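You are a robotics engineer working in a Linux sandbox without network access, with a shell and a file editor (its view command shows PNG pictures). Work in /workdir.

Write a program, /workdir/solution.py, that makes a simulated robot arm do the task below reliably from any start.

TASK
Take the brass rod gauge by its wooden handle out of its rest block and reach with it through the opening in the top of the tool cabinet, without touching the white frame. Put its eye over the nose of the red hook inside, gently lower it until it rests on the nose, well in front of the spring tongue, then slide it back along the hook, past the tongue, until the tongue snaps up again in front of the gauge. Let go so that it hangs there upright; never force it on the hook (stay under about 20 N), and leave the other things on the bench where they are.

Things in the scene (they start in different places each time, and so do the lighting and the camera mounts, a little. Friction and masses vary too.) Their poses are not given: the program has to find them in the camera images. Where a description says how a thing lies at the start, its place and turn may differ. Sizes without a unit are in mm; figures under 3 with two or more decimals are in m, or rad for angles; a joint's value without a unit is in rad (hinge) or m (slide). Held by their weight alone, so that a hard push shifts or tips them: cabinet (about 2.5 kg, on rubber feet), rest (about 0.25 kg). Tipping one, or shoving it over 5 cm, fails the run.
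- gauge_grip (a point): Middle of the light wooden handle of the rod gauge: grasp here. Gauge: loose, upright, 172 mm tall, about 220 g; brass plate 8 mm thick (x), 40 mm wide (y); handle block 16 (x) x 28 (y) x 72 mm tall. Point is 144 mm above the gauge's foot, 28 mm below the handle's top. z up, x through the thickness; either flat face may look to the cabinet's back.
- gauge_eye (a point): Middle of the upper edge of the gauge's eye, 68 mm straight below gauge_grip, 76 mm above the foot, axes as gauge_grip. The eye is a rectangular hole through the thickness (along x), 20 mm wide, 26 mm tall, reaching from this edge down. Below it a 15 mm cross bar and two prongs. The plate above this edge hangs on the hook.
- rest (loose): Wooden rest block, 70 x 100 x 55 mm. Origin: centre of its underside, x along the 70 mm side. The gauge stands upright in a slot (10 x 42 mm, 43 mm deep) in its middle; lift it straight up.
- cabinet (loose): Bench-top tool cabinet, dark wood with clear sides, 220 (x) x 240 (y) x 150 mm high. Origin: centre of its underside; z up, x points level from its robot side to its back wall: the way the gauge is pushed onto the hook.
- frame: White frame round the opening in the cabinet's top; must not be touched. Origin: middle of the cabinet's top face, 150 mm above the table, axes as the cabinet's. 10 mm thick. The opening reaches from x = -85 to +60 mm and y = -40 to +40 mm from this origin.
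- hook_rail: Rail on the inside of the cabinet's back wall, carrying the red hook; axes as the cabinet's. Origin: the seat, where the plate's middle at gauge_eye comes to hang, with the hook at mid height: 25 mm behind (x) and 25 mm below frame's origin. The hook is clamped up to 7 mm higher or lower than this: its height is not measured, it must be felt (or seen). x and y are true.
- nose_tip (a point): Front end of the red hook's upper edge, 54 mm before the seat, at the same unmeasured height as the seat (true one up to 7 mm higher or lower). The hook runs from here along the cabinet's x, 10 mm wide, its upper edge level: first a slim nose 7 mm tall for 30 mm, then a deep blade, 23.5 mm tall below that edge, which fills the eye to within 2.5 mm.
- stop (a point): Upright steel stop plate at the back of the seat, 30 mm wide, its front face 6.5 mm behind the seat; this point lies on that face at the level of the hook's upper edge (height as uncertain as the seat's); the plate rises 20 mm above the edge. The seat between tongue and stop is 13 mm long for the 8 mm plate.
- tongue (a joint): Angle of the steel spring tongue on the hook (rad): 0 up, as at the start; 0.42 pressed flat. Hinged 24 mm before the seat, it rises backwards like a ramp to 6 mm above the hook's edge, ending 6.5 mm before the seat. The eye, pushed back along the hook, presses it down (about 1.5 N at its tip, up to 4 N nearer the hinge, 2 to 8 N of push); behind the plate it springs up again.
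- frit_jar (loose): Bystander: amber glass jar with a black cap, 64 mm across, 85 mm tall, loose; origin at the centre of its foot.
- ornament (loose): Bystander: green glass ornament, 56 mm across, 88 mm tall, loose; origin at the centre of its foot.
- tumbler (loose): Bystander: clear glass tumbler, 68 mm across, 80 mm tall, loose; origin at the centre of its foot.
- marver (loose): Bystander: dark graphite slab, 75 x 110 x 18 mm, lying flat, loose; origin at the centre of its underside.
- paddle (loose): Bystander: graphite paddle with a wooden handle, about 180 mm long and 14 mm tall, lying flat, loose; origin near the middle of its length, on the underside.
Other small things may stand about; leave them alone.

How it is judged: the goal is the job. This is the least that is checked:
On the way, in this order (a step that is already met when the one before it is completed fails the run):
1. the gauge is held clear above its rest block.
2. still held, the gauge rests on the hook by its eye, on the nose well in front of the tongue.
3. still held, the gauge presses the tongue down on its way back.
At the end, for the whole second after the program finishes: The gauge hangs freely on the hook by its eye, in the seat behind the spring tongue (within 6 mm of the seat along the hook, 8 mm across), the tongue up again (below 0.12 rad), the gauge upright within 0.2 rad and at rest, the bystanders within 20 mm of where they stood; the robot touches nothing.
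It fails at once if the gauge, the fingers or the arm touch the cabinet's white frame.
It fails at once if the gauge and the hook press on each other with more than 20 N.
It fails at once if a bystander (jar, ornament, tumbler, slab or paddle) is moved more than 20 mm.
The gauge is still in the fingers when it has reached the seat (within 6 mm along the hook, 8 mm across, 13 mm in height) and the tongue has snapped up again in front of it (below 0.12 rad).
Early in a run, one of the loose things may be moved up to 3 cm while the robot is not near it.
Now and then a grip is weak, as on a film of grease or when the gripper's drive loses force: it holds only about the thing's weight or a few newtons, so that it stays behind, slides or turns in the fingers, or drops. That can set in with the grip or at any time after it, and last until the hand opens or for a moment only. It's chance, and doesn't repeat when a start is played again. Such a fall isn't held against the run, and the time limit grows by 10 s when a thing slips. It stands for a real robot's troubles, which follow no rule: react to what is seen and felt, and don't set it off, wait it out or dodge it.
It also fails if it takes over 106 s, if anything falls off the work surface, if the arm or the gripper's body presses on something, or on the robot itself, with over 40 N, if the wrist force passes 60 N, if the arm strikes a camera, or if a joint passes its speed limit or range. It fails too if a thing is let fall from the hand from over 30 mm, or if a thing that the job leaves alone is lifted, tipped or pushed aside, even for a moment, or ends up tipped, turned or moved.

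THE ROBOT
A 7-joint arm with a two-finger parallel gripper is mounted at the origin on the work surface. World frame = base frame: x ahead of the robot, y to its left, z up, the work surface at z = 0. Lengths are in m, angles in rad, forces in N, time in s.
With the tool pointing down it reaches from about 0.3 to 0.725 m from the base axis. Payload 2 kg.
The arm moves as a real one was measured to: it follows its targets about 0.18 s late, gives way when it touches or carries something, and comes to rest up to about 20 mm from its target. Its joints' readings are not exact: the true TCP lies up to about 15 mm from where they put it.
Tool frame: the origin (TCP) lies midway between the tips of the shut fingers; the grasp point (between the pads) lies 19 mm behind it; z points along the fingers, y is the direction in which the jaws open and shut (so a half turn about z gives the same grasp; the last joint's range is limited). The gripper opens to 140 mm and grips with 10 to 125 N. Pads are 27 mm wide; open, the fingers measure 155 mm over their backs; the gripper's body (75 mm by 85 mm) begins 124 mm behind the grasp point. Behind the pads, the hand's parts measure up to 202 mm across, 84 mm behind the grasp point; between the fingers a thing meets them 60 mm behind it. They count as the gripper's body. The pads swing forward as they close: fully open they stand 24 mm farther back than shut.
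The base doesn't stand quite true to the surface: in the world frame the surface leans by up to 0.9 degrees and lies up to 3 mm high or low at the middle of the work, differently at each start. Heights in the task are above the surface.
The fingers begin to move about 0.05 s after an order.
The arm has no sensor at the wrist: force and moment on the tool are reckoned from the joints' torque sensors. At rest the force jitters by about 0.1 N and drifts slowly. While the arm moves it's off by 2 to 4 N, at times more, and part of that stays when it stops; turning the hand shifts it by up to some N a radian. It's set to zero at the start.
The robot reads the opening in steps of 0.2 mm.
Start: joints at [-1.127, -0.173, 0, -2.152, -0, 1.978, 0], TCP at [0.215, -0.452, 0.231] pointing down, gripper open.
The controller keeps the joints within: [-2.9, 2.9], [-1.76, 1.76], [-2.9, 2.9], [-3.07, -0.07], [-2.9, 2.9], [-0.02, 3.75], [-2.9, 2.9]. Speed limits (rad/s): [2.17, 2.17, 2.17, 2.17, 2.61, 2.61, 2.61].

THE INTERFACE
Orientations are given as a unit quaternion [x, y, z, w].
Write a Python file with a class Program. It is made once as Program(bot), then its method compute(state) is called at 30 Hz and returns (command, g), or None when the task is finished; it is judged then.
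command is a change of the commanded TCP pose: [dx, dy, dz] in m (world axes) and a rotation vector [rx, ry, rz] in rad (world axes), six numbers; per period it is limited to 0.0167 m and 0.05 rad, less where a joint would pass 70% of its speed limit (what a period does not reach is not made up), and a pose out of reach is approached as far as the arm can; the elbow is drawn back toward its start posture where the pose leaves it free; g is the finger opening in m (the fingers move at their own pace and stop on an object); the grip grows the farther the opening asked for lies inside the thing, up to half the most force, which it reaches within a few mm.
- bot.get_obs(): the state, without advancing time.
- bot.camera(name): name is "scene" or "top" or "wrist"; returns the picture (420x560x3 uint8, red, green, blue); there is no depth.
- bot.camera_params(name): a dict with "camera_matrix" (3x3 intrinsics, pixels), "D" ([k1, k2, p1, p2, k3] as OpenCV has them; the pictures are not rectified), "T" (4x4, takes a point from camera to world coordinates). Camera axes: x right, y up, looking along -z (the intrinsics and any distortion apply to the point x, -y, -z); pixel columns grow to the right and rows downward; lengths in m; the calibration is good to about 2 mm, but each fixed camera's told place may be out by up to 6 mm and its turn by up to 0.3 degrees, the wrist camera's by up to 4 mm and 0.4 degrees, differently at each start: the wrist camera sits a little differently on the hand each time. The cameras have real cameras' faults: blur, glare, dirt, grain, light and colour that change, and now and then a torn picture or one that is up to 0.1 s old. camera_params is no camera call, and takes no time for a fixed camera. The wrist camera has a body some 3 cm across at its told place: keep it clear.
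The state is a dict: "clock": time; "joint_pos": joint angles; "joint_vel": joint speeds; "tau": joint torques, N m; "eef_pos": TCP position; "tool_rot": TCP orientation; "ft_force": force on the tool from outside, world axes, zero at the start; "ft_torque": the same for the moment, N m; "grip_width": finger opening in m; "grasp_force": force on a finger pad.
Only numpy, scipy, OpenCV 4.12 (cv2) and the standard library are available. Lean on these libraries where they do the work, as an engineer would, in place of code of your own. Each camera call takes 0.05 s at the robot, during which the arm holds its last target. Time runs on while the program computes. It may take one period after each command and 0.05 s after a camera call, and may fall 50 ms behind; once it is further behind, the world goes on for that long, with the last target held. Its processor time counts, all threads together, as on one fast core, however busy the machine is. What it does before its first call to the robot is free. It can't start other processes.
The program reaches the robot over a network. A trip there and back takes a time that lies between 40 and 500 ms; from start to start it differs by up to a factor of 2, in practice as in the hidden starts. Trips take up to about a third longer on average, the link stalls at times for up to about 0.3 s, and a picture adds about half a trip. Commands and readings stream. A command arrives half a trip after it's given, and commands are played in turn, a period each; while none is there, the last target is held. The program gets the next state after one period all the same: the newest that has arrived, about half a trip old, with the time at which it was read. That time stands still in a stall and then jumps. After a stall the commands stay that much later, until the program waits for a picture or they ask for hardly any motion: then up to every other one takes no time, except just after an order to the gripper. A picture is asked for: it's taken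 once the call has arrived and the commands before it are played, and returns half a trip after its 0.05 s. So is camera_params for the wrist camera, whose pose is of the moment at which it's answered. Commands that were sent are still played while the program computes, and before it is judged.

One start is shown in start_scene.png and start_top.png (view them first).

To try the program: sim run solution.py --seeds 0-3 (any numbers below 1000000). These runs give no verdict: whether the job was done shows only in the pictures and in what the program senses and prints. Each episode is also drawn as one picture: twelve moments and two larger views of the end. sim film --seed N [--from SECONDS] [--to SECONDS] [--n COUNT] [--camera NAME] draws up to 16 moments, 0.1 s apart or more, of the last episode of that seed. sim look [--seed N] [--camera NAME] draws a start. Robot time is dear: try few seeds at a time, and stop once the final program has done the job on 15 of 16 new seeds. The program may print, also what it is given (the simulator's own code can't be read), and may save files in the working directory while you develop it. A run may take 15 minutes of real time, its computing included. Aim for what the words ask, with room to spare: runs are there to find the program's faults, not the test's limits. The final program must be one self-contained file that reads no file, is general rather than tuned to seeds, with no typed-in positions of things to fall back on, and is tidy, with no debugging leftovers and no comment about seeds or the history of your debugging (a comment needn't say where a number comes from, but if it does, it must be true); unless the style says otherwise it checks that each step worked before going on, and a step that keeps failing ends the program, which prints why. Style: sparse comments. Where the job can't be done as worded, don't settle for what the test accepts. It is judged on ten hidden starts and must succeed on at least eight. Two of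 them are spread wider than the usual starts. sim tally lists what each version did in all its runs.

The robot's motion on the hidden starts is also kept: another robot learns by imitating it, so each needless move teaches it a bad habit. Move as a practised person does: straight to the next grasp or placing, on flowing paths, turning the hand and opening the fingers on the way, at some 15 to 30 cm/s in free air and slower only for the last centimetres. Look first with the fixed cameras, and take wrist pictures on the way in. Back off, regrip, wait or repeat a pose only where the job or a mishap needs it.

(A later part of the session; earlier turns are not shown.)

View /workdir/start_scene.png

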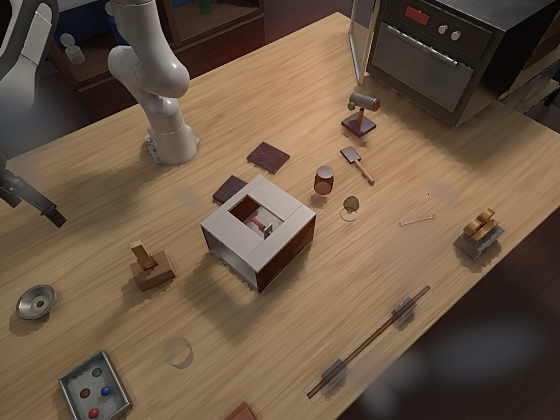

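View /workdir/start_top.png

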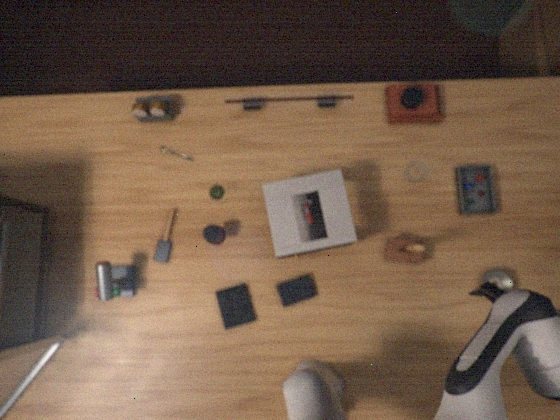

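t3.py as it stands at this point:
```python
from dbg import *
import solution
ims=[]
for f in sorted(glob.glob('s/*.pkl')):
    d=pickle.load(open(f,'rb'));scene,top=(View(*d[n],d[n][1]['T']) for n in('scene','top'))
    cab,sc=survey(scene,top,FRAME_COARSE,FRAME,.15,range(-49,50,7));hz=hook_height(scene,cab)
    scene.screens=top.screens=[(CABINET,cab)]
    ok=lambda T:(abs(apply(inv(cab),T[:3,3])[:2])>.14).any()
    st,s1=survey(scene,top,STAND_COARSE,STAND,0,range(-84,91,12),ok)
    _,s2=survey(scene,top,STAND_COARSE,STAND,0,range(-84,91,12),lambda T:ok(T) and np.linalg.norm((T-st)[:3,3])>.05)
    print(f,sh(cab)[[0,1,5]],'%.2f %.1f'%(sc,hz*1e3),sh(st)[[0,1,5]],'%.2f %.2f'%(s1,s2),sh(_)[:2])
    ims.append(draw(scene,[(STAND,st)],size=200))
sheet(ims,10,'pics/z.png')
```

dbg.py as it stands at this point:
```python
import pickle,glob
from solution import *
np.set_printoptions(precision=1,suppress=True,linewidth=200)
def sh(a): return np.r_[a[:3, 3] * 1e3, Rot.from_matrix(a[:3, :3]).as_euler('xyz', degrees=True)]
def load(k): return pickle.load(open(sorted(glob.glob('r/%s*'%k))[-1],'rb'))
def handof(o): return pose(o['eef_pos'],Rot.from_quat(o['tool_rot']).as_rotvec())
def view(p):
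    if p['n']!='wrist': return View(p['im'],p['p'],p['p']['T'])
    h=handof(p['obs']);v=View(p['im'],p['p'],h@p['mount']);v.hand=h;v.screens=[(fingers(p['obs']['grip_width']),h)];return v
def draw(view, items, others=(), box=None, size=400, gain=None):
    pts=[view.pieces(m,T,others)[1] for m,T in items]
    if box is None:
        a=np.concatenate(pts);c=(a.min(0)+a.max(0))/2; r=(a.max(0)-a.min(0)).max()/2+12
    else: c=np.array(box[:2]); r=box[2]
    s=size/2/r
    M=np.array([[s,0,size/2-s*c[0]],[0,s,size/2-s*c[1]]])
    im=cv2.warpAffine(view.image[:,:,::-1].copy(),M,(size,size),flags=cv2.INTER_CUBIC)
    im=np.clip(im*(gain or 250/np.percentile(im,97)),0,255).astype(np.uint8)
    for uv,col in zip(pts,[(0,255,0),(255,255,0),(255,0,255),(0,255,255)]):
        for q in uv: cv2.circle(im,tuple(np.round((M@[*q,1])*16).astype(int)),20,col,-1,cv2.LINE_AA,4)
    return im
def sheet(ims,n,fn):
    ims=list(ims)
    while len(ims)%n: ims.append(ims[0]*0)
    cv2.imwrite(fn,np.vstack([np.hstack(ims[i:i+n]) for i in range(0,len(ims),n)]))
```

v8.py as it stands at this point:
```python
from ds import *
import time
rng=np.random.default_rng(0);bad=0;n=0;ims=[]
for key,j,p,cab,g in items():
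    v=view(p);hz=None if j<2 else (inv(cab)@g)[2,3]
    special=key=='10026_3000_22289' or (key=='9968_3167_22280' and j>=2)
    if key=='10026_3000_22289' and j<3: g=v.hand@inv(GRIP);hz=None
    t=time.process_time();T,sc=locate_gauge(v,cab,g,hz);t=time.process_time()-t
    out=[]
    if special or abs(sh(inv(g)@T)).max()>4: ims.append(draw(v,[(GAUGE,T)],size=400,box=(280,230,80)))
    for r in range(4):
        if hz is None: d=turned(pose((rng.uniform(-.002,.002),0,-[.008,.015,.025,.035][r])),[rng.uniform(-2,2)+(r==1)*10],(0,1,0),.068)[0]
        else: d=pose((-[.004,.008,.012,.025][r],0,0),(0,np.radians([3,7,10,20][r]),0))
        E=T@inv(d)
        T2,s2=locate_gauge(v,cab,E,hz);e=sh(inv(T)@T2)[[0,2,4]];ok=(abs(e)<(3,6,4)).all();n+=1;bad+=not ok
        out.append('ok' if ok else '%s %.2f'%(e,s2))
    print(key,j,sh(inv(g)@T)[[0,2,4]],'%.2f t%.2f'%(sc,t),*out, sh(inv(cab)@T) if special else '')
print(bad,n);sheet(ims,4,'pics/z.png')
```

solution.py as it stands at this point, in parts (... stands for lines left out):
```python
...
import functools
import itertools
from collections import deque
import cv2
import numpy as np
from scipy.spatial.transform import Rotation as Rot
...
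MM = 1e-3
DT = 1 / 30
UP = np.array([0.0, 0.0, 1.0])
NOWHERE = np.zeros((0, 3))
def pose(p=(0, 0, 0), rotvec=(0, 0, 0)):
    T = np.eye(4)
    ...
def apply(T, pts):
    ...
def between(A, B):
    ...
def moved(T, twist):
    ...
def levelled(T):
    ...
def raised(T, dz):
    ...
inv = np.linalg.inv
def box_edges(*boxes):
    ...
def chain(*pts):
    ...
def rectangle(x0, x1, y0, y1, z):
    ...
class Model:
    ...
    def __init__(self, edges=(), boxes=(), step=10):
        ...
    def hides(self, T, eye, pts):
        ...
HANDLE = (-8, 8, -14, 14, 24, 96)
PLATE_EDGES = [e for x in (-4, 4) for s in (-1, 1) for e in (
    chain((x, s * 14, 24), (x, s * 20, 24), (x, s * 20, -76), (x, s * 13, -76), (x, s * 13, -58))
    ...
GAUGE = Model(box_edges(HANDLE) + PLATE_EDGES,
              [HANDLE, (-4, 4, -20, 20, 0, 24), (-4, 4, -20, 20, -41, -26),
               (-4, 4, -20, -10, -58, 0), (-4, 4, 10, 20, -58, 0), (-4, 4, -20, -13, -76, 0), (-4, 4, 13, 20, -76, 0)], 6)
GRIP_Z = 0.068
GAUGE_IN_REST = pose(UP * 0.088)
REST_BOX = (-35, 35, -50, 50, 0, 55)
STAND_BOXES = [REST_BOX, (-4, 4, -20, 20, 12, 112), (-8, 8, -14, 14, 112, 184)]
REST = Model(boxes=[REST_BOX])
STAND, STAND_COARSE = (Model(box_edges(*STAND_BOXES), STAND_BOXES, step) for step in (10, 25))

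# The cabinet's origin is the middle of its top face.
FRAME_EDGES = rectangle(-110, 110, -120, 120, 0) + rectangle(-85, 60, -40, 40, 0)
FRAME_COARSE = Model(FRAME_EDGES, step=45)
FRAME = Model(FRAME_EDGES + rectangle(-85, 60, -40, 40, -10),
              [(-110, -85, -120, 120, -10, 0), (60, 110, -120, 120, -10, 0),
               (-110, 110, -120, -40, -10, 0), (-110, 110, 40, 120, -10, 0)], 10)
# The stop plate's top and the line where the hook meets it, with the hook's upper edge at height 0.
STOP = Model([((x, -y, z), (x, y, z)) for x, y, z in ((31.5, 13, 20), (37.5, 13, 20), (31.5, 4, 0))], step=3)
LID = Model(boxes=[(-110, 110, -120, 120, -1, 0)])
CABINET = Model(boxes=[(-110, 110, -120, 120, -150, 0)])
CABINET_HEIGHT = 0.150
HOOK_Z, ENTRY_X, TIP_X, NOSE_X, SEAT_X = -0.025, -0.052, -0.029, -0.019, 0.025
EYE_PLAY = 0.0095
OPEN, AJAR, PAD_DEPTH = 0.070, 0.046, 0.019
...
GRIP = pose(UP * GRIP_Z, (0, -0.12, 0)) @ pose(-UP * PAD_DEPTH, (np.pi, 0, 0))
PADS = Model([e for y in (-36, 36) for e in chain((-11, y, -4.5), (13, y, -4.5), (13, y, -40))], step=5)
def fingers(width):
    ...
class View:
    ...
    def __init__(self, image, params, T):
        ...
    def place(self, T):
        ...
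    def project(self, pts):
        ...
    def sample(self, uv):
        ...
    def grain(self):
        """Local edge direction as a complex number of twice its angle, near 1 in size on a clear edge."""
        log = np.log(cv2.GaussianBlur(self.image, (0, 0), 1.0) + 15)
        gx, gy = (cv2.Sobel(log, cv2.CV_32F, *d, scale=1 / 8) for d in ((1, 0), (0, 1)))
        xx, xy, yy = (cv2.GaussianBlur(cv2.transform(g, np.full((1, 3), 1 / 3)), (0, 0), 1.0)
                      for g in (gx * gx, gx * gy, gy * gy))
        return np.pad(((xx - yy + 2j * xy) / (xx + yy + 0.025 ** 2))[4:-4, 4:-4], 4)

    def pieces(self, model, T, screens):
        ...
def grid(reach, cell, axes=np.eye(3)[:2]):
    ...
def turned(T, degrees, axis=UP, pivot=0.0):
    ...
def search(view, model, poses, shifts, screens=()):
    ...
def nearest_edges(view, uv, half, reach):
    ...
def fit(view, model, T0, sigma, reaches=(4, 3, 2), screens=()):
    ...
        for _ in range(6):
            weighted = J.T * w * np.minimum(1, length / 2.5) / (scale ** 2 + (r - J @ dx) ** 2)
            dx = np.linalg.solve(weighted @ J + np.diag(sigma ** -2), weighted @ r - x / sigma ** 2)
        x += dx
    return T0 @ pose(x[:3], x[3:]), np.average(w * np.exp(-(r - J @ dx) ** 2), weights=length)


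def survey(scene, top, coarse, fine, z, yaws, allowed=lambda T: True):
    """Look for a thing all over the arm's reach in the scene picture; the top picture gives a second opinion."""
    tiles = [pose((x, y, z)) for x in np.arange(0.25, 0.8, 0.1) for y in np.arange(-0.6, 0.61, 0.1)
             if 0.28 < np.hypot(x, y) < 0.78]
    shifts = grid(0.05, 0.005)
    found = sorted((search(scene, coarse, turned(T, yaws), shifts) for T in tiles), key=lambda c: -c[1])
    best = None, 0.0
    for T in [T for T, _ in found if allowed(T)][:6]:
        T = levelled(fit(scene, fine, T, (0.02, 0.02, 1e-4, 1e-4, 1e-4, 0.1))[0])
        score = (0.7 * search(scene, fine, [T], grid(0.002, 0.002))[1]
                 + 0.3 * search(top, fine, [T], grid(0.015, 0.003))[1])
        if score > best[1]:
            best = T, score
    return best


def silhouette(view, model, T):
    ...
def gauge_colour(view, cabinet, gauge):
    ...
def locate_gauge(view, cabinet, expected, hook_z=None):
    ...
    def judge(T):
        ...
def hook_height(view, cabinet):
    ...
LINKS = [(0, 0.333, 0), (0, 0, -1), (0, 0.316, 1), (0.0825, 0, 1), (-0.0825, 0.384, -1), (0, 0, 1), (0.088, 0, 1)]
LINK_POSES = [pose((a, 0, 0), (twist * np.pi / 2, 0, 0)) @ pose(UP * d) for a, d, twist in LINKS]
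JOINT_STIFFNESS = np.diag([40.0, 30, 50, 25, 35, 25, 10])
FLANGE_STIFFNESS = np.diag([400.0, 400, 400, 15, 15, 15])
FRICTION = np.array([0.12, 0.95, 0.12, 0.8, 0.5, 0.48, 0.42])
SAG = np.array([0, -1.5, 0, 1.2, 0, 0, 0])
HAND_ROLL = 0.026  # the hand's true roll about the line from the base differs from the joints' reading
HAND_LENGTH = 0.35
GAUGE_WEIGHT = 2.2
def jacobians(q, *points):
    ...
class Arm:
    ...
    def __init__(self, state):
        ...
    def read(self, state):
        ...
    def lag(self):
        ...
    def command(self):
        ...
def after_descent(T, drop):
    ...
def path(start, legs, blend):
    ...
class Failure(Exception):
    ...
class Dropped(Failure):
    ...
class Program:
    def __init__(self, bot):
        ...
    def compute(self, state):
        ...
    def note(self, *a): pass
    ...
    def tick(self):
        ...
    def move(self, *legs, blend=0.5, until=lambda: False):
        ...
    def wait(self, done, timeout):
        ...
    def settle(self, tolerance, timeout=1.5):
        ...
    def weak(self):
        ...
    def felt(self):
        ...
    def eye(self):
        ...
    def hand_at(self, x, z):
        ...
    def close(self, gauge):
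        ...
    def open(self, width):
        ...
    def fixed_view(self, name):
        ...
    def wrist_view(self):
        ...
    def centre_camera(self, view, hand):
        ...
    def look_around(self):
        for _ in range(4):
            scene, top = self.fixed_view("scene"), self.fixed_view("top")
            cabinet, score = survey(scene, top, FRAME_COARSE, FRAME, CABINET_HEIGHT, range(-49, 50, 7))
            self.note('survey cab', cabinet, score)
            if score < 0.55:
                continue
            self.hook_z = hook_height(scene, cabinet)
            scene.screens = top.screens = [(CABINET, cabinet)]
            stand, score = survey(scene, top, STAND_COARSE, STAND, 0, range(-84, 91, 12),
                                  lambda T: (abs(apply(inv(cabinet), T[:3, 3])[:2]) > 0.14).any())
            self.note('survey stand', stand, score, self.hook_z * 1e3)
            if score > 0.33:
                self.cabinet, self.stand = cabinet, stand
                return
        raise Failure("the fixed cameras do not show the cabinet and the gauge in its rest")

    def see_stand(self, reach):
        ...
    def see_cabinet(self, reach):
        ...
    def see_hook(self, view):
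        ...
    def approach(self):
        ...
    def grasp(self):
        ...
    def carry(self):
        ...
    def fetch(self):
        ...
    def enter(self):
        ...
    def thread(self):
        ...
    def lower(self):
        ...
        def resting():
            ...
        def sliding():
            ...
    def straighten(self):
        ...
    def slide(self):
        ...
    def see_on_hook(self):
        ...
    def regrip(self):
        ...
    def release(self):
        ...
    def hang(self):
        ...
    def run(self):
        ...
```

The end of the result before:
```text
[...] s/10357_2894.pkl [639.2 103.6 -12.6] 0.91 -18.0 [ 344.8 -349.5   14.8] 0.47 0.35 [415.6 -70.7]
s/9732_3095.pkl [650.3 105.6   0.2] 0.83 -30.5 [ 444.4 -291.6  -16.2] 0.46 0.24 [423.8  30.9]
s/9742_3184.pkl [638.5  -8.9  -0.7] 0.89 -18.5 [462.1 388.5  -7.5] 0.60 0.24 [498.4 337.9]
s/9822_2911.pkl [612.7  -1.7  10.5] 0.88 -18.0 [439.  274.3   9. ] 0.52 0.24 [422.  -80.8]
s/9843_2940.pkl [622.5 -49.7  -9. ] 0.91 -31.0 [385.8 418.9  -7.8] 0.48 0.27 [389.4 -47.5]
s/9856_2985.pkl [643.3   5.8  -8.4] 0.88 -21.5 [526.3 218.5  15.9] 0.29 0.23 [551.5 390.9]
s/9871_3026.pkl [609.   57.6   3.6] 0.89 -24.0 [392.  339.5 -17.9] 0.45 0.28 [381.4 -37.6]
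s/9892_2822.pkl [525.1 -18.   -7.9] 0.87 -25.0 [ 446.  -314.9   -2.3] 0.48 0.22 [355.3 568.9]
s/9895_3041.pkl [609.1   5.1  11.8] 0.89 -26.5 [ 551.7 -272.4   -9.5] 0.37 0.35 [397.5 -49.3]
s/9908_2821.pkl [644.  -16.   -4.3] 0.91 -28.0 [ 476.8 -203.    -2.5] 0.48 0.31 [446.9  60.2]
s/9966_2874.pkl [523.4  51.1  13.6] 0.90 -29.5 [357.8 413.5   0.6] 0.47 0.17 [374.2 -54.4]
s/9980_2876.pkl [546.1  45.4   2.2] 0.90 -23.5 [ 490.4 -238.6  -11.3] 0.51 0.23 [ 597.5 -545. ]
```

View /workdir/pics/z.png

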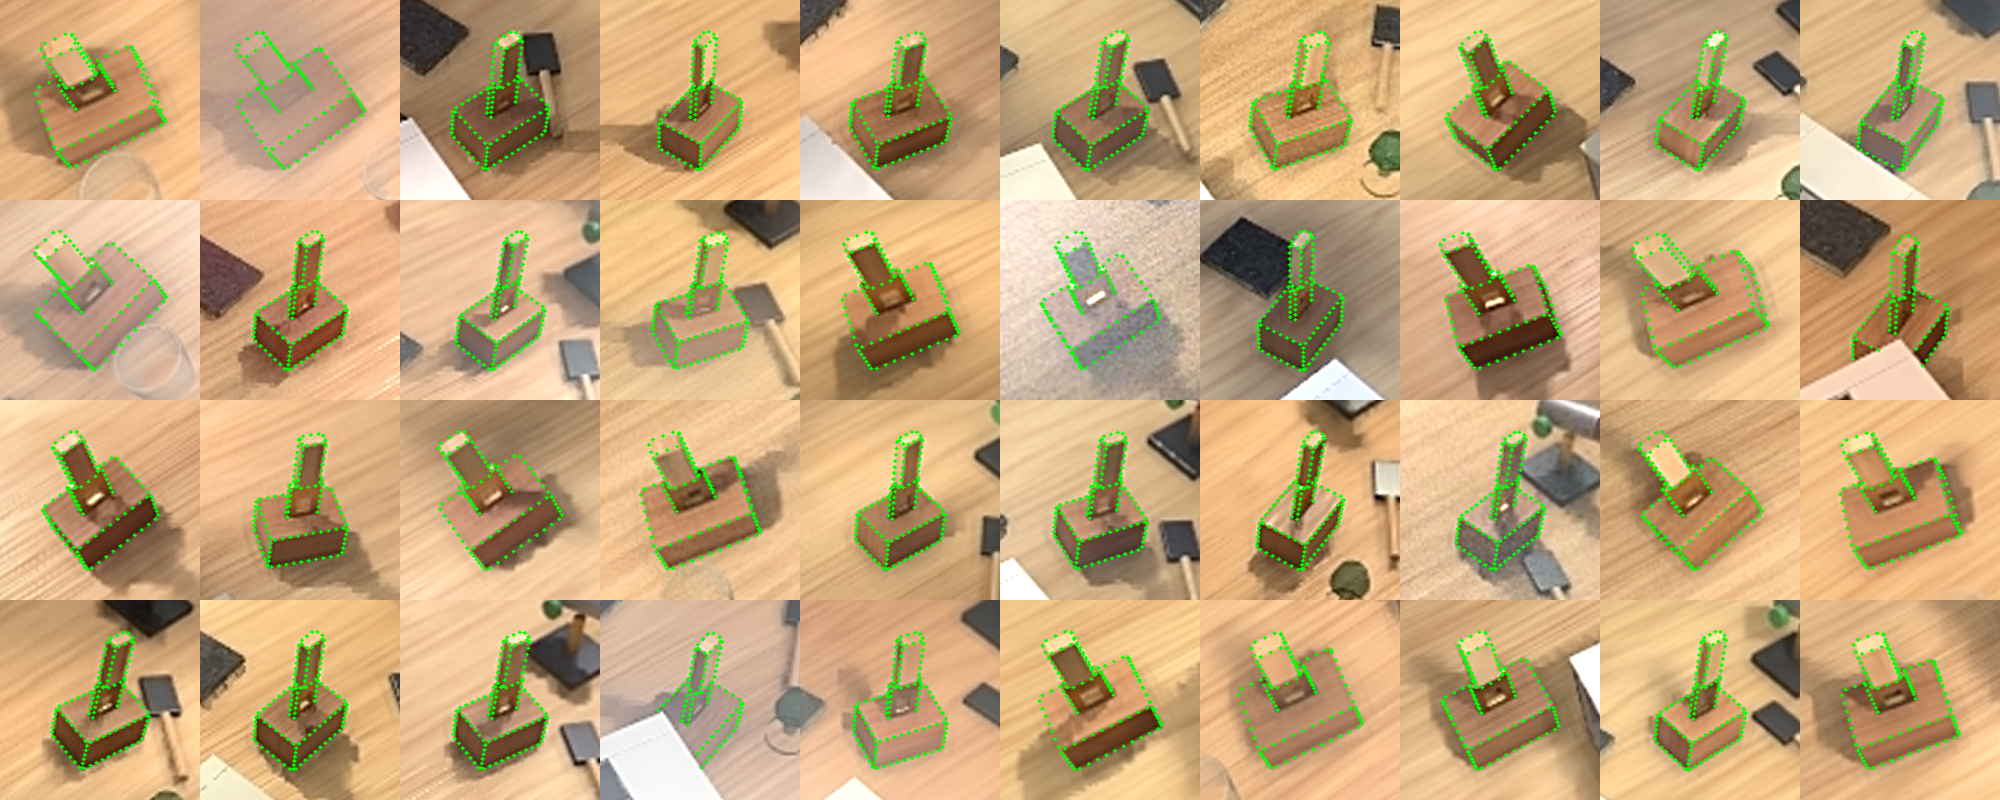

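```bash
cd /workdir; cp solution.py sol_bak.py; python - <<'E'
s=open('solution.py').read()
def rep(a,b):
    global s
    assert a in s,a
    s=s.replace(a,b)
rep("def survey(scene, top, coarse, fine, z, yaws, allowed=lambda T: True):","def survey(scene, top, coarse, fine, mark, z, yaws, allowed=lambda T: True):")
rep('''in the scene picture; the top picture gives a second opinion."""''','''in the scene picture. Candidates are judged by
    the whole model in both pictures and by `mark`, the part that tells the thing from others like it."""''')
rep('''        score = (0.7 * search(scene, fine, [T], grid(0.002, 0.002))[1]
                 + 0.3 * search(top, fine, [T], grid(0.015, 0.003))[1])
''','''        near = grid(0.002, 0.002)
        score = (0.4 * search(scene, fine, [T], near)[1] + 0.35 * search(scene, mark, [T], near)[1]
                 + 0.25 * search(top, fine, [T], grid(0.015, 0.003))[1])
''')
rep("# The cabinet's origin","UPRIGHT = Model(box_edges(*STAND_BOXES[1:]), STAND_BOXES)\n\n# The cabinet's origin")
rep("for step in (10, 25))\n\n","for step in (10, 25))\n")
rep("FRAME_COARSE = ","OPENING = Model(rectangle(-85, 60, -40, 40, 0))\nFRAME_COARSE = ")
rep("FRAME_COARSE, FRAME, CABINET_HEIGHT","FRAME_COARSE, FRAME, OPENING, CABINET_HEIGHT")
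rep("STAND_COARSE, STAND, 0,","STAND_COARSE, STAND, UPRIGHT, 0,")
rep("        return np.pad(((xx - yy + 2j * xy) / (xx + yy + 0.025 ** 2))[4:-4, 4:-4], 4)","        floor = 0.006 ** 2 + 1.5 * cv2.blur(np.minimum(xx + yy, 0.025 ** 2), (41, 41))  # lower in haze\n        return np.pad(((xx - yy + 2j * xy) / (xx + yy + floor))[4:-4, 4:-4], 4)")
open('solution.py','w').write(s)
E
sed -i 's/FRAME,.15/FRAME,OPENING,.15/; s/STAND,0,/STAND,UPRIGHT,0,/' t3.py; OMP_NUM_THREADS=1 python t3.py > o.txt; cat o.txt | cut -c1-110; cp r0/* r/; sed -i "s/for key,j,p,cab,g in items():/for key,j,p,cab,g in items():\n    if '22500'<key[-5:]<'22800' or key=='10026_3000_22289': continue/" v8.py; OMP_NUM_THREADS=1 python v8.py | grep -v "ok ok ok ok"
```

```text
s/10003_2855.pkl [659.8   2.  -13.8] 0.91 -30.0 [ 553.2 -327.    -7.6] 0.42 0.26 [561.2 404.3]
s/10003_2953.pkl [542.9  -5.2   0. ] 0.91 -26.5 [ 441.4 -371.     4.3] 0.26 0.25 [ 472.5 -148. ]
s/10005_2642.pkl [556.6 -27.9  -5. ] 0.89 -24.5 [452.3 241.9   1.4] 0.44 0.22 [ 585.2 -169.6]
s/10010_2697.pkl [539.1 -24.8   6. ] 0.89 -23.0 [313.5 334.2  16.4] 0.45 0.24 [ 522.1 -165.9]
s/10036_2689.pkl [618.1 -19.6   4.6] 0.91 -22.0 [502.1 230.4 -10.1] 0.49 0.22 [ 478.8 -283.5]
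s/10039_3022.pkl [595.8  17.5 -10.2] 0.92 -22.0 [454.8 308.4   1.7] 0.53 0.19 [ 461.9 -355.3]
s/10055_3101.pkl [677.5 -93.2  -3.9] 0.92 -23.0 [516.4 237.6 -13.6] 0.47 0.14 [605.1 283.6]
s/10057_3065.pkl [636.6 -19.6  11.6] 0.89 -33.0 [ 398.5 -193.7   16.8] 0.54 0.21 [498.9 335.5]
s/10072_2645.pkl [644.8 -76.6   2.9] 0.90 -29.0 [416.9 324.3  19.2] 0.44 0.15 [397.8 -34.9]
s/10076_2749.pkl [561.3  90.7  11. ] 0.90 -22.5 [441.3 349.4  19.2] 0.44 0.20 [615.4 327.6]
s/10083_3150.pkl [570.8  21.4  -9.3] 0.86 -30.0 [ 490.  -386.8   13.1] 0.31 0.15 [240.1 628.4]
s/10087_2953.pkl [692.  -26.9   2.3] 0.86 -23.5 [412.  281.2   3.4] 0.53 0.20 [ 624.2 -172.5]
s/10120_2941.pkl [512.1 -87.8  -2.5] 0.89 -22.0 [319.6 415.    9.3] 0.48 0.19 [300. 463.]
s/10121_2917.pkl [639.4 -55.8  12.5] 0.90 -21.5 [439.8 374.9 -16.5] 0.42 0.16 [ 651.9 -222.1]
s/10124_2797.pkl [532.3  25.1  13. ] 0.89 -26.5 [ 405.6 -290.9   -7.1] 0.48 0.22 [505.1 279.7]
s/10127_2962.pkl [684.8  30.6  -2.9] 0.91 -32.0 [ 510.5 -223.4    0.3] 0.39 0.24 [386.6 -60.2]
s/10130_2977.pkl [662.5  23.7   4.3] 0.92 -24.0 [399.7 201.   19.3] 0.41 0.14 [423.  153.7]
s/10152_2778.pkl [588.  -13.2   6.8] 0.89 -24.0 [ 344.4 -284.   -13.2] 0.56 0.26 [521.6 361.8]
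s/10192_2845.pkl [552.9 -42.4   9.2] 0.90 -30.5 [ 479.4 -389.3  -11.1] 0.40 0.27 [ 505.9 -196.4]
s/10194_3179.pkl [616.3  -2.3  -5.5] 0.90 -23.5 [442.7 195.3  20.1] 0.48 0.17 [517.7 159.6]
s/10197_3042.pkl [632.8  25.   -9.8] 0.86 -30.0 [ 443.7 -230.3    5.1] 0.54 0.17 [ 546.2 -107.8]
s/10212_2813.pkl [612.7 -13.5   3.4] 0.89 -24.0 [381.9 293.8 -18.8] 0.50 0.17 [373.7  62.3]
s/10244_2827.pkl [616.4  43.5 -10.8] 0.91 -28.0 [ 425.7 -322.4    5.3] 0.43 0.20 [515.  283.9]
s/10254_2985.pkl [607.9  55.6   7.9] 0.87 -28.5 [ 531.5 -278.6  -11.6] 0.42 0.13 [ 550.6 -106.4]
s/10261_3016.pkl [673.5 115.6   7.2] 0.88 -25.0 [339.4 388.1  -2.1] 0.55 0.22 [ 497.6 -335.1]
s/10262_2954.pkl [554.1  57.3  -3.6] 0.90 -20.5 [392.4 382.3 -14. ] 0.54 0.17 [492.7 -93.8]
s/10268_2931.pkl [ 610.2 -132.2   14. ] 0.87 -30.0 [492.1 362.   15. ] 0.55 0.22 [603.4 323.6]
s/10292_2909.pkl [646.4 100.  -13.4] 0.92 -18.5 [372.9 463.    7. ] 0.42 0.24 [708.1 -57.4]
s/10357_2894.pkl [639.2 103.6 -12.6] 0.91 -18.0 [ 344.8 -349.5   14.8] 0.45 0.24 [567.6 330.4]
s/9732_3095.pkl [650.3 105.6   0.2] 0.84 -30.5 [ 444.4 -291.6  -16.2] 0.39 0.14 [528.6 309. ]
s/9742_3184.pkl [638.5  -8.9  -0.7] 0.89 -18.5 [462.1 388.5  -7.5] 0.58 0.24 [498.4 337.9]
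s/9822_2911.pkl [612.7  -1.7  10.5] 0.88 -18.0 [439.  274.3   9. ] 0.50 0.17 [ 656.8 -175.2]
s/9843_2940.pkl [622.5 -49.7  -9. ] 0.92 -31.0 [385.8 418.9  -7.8] 0.47 0.20 [ 553.7 -318.9]
s/9856_2985.pkl [643.3   5.8  -8.4] 0.89 -21.5 [526.3 218.5  15.9] 0.31 0.24 [583.2 319.2]
s/9871_3026.pkl [609.   57.6   3.6] 0.90 -24.0 [392.  339.5 -17.9] 0.42 0.18 [ 448.5 -341.2]
s/9892_2822.pkl [525.1 -18.   -7.9] 0.86 -25.0 [ 446.  -314.9   -2.3] 0.49 0.20 [248.9 631.5]
s/9895_3041.pkl [609.1   5.1  11.8] 0.91 -26.5 [ 551.7 -272.4   -9.5] 0.35 0.22 [397.5 -49.3]
s/9908_2821.pkl [644.  -16.   -4.3] 0.91 -28.0 [ 476.8 -203.    -2.5] 0.44 0.22 [ 630.5 -172.7]
s/9966_2874.pkl [523.4  51.1  13.6] 0.90 -29.5 [357.8 413.5   0.6] 0.44 0.22 [374.2 -54.4]
s/9980_2876.pkl [546.1  45.4   2.2] 0.90 -23.5 [ 490.4 -238.6  -11.3] 0.44 0.17 [376.1 273.9]
10026_3000_21935 0 [ 0.   0.1 -0.1] 0.84 t0.06 [-2.5  7.5 -0.5] 0.84 [ 3.1 -8.6  0.6] 0.85 ok ok 
10026_3000_21935 2 [-0.2  0.3 -0.4] 0.90 t0.08 [ 4.5  0.4 -4. ] 0.88 [ 6.3  0.3 -5.1] 0.94 [ 11.1  -0.5 -10.4] 0.74 [15.1  1.  -0.8] 0.88 
10026_3000_22498 0 [ 0.4 -0.5  0.1] 0.91 t0.06 [-2.8  8.  -0.2] 0.86 ok ok ok 
10026_3000_22498 1 [-0.3  0.5 -0.1] 0.92 t0.06 [-1.7  8.4  0.4] 0.85 [-3.2  8.1 -1.1] 1.07 ok ok 
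10026_3000_22498 2 [-0.4  0.7 -0.1] 0.90 t0.08 [ 5.  -0.1 -3.1] 0.87 ok ok ok 
10032_3011_22857 1 [ 0. -0. -0.] 0.91 t0.06 ok ok [ 2.2 -6.6  0.3] 0.78 [ 2.4 -7.2  0.3] 0.75 
10032_3011_22857 2 [ 0.2 -0.8 -0. ] 0.78 t0.08 [ 4.8  0.9 -4. ] 0.75 ok ok ok 
10049_3043_22839 0 [-0.6 -0.4  0.1] 0.91 t0.06 ok [ 2.5 -8.   0.8] 1.04 ok ok 
10068_2959_21925 0 [-0.5  0.2 -0.4] 0.66 t0.06 ok ok [-0.4 24.9  0.4] 0.53 ok 
10077_2793_22295 0 [-0.   0.1 -0. ] 0.66 t0.06 ok ok [-3.1 24.8  2.4] 0.48 [-3.  24.2  2.5] 0.45 
10077_2793_22295 1 [ 0.  -0.1  0. ] 0.84 t0.06 [-1.6  7.6  0.7] 0.81 ok ok ok 
10087_2712_22838 1 [ 0.2 -0.2  0. ] 1.15 t0.06 [-2.5  8.1 -0.3] 1.08 ok ok ok 
10091_2756_22856 1 [ 0.1 -0.  -0. ] 1.15 t0.06 [ 2.7 -7.2  0.9] 1.10 ok ok ok 
10152_2732_22274 0 [ 0.3  0.2 -0. ] 1.07 t0.06 [-1.5  7.5 -0. ] 0.98 ok ok ok 
10286_2912_22292 1 [ 0.1 -0.1 -0.1] 1.05 t0.06 [-2.7  7.7  0.7] 0.91 ok ok ok 
9775_3207_21947 0 [-0.5 -0.   0.3] 0.97 t0.06 [-2.1  7.8  0.9] 0.82 ok [ 2.7 -7.5  0.7] 0.72 ok 
9775_3207_22275 1 [ 0.1 -0.1 -0. ] 1.10 t0.06 [-2.7  8.1 -0.5] 1.03 ok ok ok 
9791_2703_22500 1 [ 0.1 -0.1 -0. ] 1.04 t0.06 ok [ 2.7 -8.   1.1] 1.10 ok ok 
9905_3001_21893 1 [ 0.1 -0.8 -0.6] 0.95 t0.06 [ 2.3 -6.4  0.8] 0.97 ok ok ok 
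9937_3052_21926 1 [ 0.  -0.3 -1.4] 1.09 t0.06 [ 2.1 -6.6  0.9] 1.03 ok ok ok 
28 368
```

```bash
cd /workdir; python - <<'E'
s=open('solution.py').read()
def rep(a,b):
    global s
    assert a in s,a
    s=s.replace(a,b)
rep("        return np.pad(((xx - yy + 2j * xy) / (xx + yy + floor))[4:-4, 4:-4], 4)","""        parts = [part / (xx + yy + floor) for part in (xx - yy, 2 * xy)]
        real, imag = (part - cv2.blur(part, (41, 41)) for part in parts)  # takes out the wood's grain
        return np.pad((real + 1j * imag)[4:-4, 4:-4], 4)""")
open('solution.py','w').write(s)
E
OMP_NUM_THREADS=1 python t3.py > o.txt; cat o.txt | cut -c1-110;  OMP_NUM_THREADS=1 python v8.py | tail -1
cat > v9.py <<'E'
from dbg import *
for f in sorted(glob.glob('r/*.pkl')):
    if f[-9:-4]<'22400' or '22500'<f[-9:-4]<'22800': continue
    log,pics,notes=pickle.load(open(f,'rb'))
    _,k,a=[n for n in notes if n[2][0]=='stand'][0];p=pics[k-1];v=view(p)
    T,s=search(v,STAND,turned(p['stand'],(-6,-3,0,3,6)),grid(.06,.002));o=[sh(inv(a[1])@T)[[0,1,5]],round(s,2)]
    cs=[n for n in notes if n[2][0]=='cab']
    _,k,a=cs[0];p=pics[k-1];v=view(p)
    T,s=search(v,FRAME,turned(p['cabinet'],(-4,-2,0,2,4)),grid(.081,.003),[(GAUGE,a[1]@a[5])]);o+=[sh(inv(a[1])@T)[[0,1,5]],round(s,2)]
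    _,k,a=cs[1];v=view(pics[k-1])
    S,s=search(v,STOP,[a[1]@pose(UP*HOOK_Z)],np.outer(np.arange(-9,9.1,.5)*MM,a[1][:3,2]),[(GAUGE,a[1]@a[5])])
    print(f,*o,sh(inv(a[1])@S)[2].round(1),round(s,2),[n[2][1][2].round(1) for n in notes if n[2][0]=='touch'])
E
python v9.py
```

```text
s/10003_2855.pkl [659.8   2.  -13.8] 0.81 -30.0 [ 553.2 -327.    -7.6] 0.40 0.20 [527.1 218.5]
s/10003_2953.pkl [542.9  -5.2   0. ] 0.79 -26.5 [ 441.4 -371.     4.3] 0.25 0.21 [242.2 616.8]
s/10005_2642.pkl [556.6 -27.9  -5. ] 0.80 -24.5 [452.3 241.9   1.4] 0.39 0.18 [ 585.2 -169.6]
s/10010_2697.pkl [539.1 -24.8   6. ] 0.76 -23.0 [313.5 334.2  16.4] 0.39 0.19 [ 520.7 -165.6]
s/10036_2689.pkl [618.1 -19.6   4.6] 0.80 -22.0 [502.1 230.4 -10.1] 0.46 0.22 [ 478.8 -283.5]
s/10039_3022.pkl [595.8  17.5 -10.2] 0.82 -22.0 [454.8 308.4   1.7] 0.49 0.16 [ 451.8 -330.5]
s/10055_3101.pkl [677.5 -93.2  -3.9] 0.80 -23.0 [516.4 237.6 -13.6] 0.43 0.17 [ 443.1 -186.5]
s/10057_3065.pkl [636.6 -19.6  11.6] 0.78 -33.0 [ 398.5 -193.7   16.8] 0.52 0.20 [498.9 335.5]
s/10072_2645.pkl [644.8 -76.6   2.9] 0.78 -29.0 [416.9 324.3  19.2] 0.40 0.19 [397.8 -34.9]
s/10076_2749.pkl [561.3  90.7  11. ] 0.78 -22.5 [441.3 349.4  19.2] 0.38 0.19 [323.9 563.6]
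s/10083_3150.pkl [570.8  21.4  -9.3] 0.78 -30.0 [ 490.  -386.8   13.1] 0.31 0.18 [255.7 236.7]
s/10087_2953.pkl [692.  -26.9   2.3] 0.74 -23.5 [412.  281.2   3.4] 0.47 0.22 [ 459.6 -293.2]
s/10120_2941.pkl [512.1 -87.8  -2.5] 0.79 -22.0 [319.6 415.    9.3] 0.42 0.17 [350.9 568.7]
s/10121_2917.pkl [639.4 -55.8  12.5] 0.77 -21.5 [439.8 374.9 -16.5] 0.43 0.20 [ 503.2 -251.2]
s/10124_2797.pkl [532.3  25.1  13. ] 0.77 -26.5 [ 405.5 -290.8   -7.5] 0.47 0.20 [449.4 219.3]
s/10127_2962.pkl [684.8  30.6  -2.9] 0.80 -32.0 [ 510.5 -223.4    0.3] 0.39 0.26 [386.6 -60.2]
s/10130_2977.pkl [662.5  23.7   4.3] 0.79 -24.0 [399.7 201.   19.3] 0.38 0.17 [277.8 606.4]
s/10152_2778.pkl [588.  -13.2   6.8] 0.78 -24.0 [ 344.4 -284.   -13.2] 0.54 0.20 [546.3 304.2]
s/10192_2845.pkl [552.9 -42.4   9.2] 0.78 -30.5 [ 479.4 -389.3  -11.1] 0.39 0.21 [ 506.  -196.4]
s/10194_3179.pkl [616.3  -2.3  -5.5] 0.79 -23.5 [442.7 195.3  19.4] 0.40 0.22 [415.  -22.9]
s/10197_3042.pkl [632.8  25.   -9.8] 0.76 -30.0 [ 443.7 -230.3    5.1] 0.54 0.20 [406.3  14.8]
s/10212_2813.pkl [612.7 -13.5   3.4] 0.79 -24.0 [381.9 293.8 -18.8] 0.49 0.23 [373.7  62.3]
s/10244_2827.pkl [616.5  43.5 -10.7] 0.80 -28.0 [ 425.7 -322.4    5.3] 0.42 0.21 [515.  283.9]
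s/10254_2985.pkl [607.9  55.6   7.9] 0.74 -28.5 [ 531.5 -278.6  -11.6] 0.44 0.17 [ 615.4 -342.1]
s/10261_3016.pkl [673.5 115.6   7.2] 0.76 -25.0 [339.3 388.2  -2.1] 0.48 0.22 [ 497.6 -335.1]
s/10262_2954.pkl [554.1  57.3  -3.6] 0.80 -20.5 [392.4 382.3 -14. ] 0.49 0.21 [445.4 -82.4]
s/10268_2931.pkl [ 610.2 -132.2   14. ] 0.75 -30.0 [492.1 362.   15. ] 0.46 0.23 [365.6 562.9]
s/10292_2909.pkl [646.4 100.  -13.4] 0.81 -18.5 [372.9 463.    7. ] 0.38 0.21 [328.3 568.9]
s/10357_2894.pkl [639.2 103.6 -12.6] 0.80 -18.0 [ 344.8 -349.5   14.8] 0.43 0.24 [415.6 -70.7]
s/9732_3095.pkl [650.3 105.6   0.2] 0.72 -30.5 [ 444.4 -291.6  -16.2] 0.40 0.16 [528.6 309. ]
s/9742_3184.pkl [638.5  -8.9  -0.7] 0.78 -18.5 [462.1 388.5  -7.5] 0.52 0.20 [498.4 337.9]
s/9822_2911.pkl [612.7  -1.7  10.5] 0.76 -18.0 [439.  274.3   9. ] 0.44 0.18 [422.  -80.8]
s/9843_2940.pkl [622.5 -49.7  -9. ] 0.81 -31.0 [385.8 418.9  -7.8] 0.44 0.22 [360.6 554. ]
s/9856_2985.pkl [643.3   5.8  -8.4] 0.79 -21.5 [526.3 218.5  15.9] 0.28 0.22 [ 470.6 -331.7]
s/9871_3026.pkl [609.   57.6   3.6] 0.78 -24.0 [392.  339.5 -17.9] 0.40 0.21 [ 458.4 -319. ]
s/9892_2822.pkl [525.1 -18.   -7.9] 0.76 -25.0 [ 446.  -314.9   -2.3] 0.49 0.18 [344.  570.4]
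s/9895_3041.pkl [609.1   5.1  11.8] 0.78 -26.5 [ 551.7 -272.4   -9.5] 0.34 0.25 [397.5 -49.3]
s/9908_2821.pkl [644.  -16.   -4.3] 0.80 -28.0 [ 476.8 -203.    -2.5] 0.45 0.22 [498.6 -24.9]
s/9966_2874.pkl [523.4  51.1  13.6] 0.78 -29.5 [357.8 413.5   0.6] 0.40 0.15 [307.7  -8.8]
s/9980_2876.pkl [546.1  45.4   2.2] 0.79 -23.5 [ 490.4 -238.6  -11.3] 0.43 0.21 [376.1 273.9]
28 368
r/10026_3000_22498.pkl [2.6 1.5 0.6] 0.38 [ 2.1 -0.6 -0.7] 0.67 -20.5 0.48 [np.float64(-20.0)]
r/10032_3011_22857.pkl [-1.2  1.5  1.1] 0.37 [ 1.6 -1.1 -0.7] 0.69 -21.5 0.51 [np.float64(-18.2)]
r/10035_2924_22497.pkl [ 2.8  0.9 -1.2] 0.34 [1.1 0.8 0.9] 0.7 -26.5 0.63 [np.float64(-23.0)]
r/10049_3043_22839.pkl [4.6 4.3 0.6] 0.28 [-1.4  1.5  0.7] 0.66 -24.0 0.9 [np.float64(-23.1)]
r/10087_2712_22838.pkl [-0.   1.2  0.5] 0.51 [0.7 0.3 0.5] 0.71 -26.0 0.97 [np.float64(-25.4)]
r/10091_2756_22856.pkl [3.6 1.3 0.1] 0.44 [0.4 0.1 0.4] 0.64 -31.5 0.96 [np.float64(-30.9)]
r/9791_2703_22500.pkl [-0.3  4.8  0.2] 0.5 [-0.8 -0.4 -0.8] 0.67 -31.0 0.88 [np.float64(-31.9)]
r/9913_2796_22839.pkl [-2.   2.1  1.3] 0.37 [0.9 1.1 1. ] 0.53 -22.5 0.7 [np.float64(-23.3)]
r/9932_2972_22841.pkl [2.1 4.1 3.6] 0.35 [0.6 1.1 0.8] 0.66 -27.5 0.98 [np.float64(-25.5)]
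r/9948_3075_22857.pkl [ 0.  -0.3  1.1] 0.49 [-0.1 -0.2  1.3] 0.47 -24.5 0.55 [np.float64(-23.8)]
r/9968_3167_22497.pkl [-2.   1.   1.4] 0.48 [-0.4  0.1 -0.5] 0.75 -31.5 0.85 [np.float64(-31.2)]
r/9992_2873_22860.pkl [-1.5  2.1 -0.2] 0.43 [ 2.4 -0.3 -1.1] 0.64 -20.0 0.8 [np.float64(-18.2)]
```

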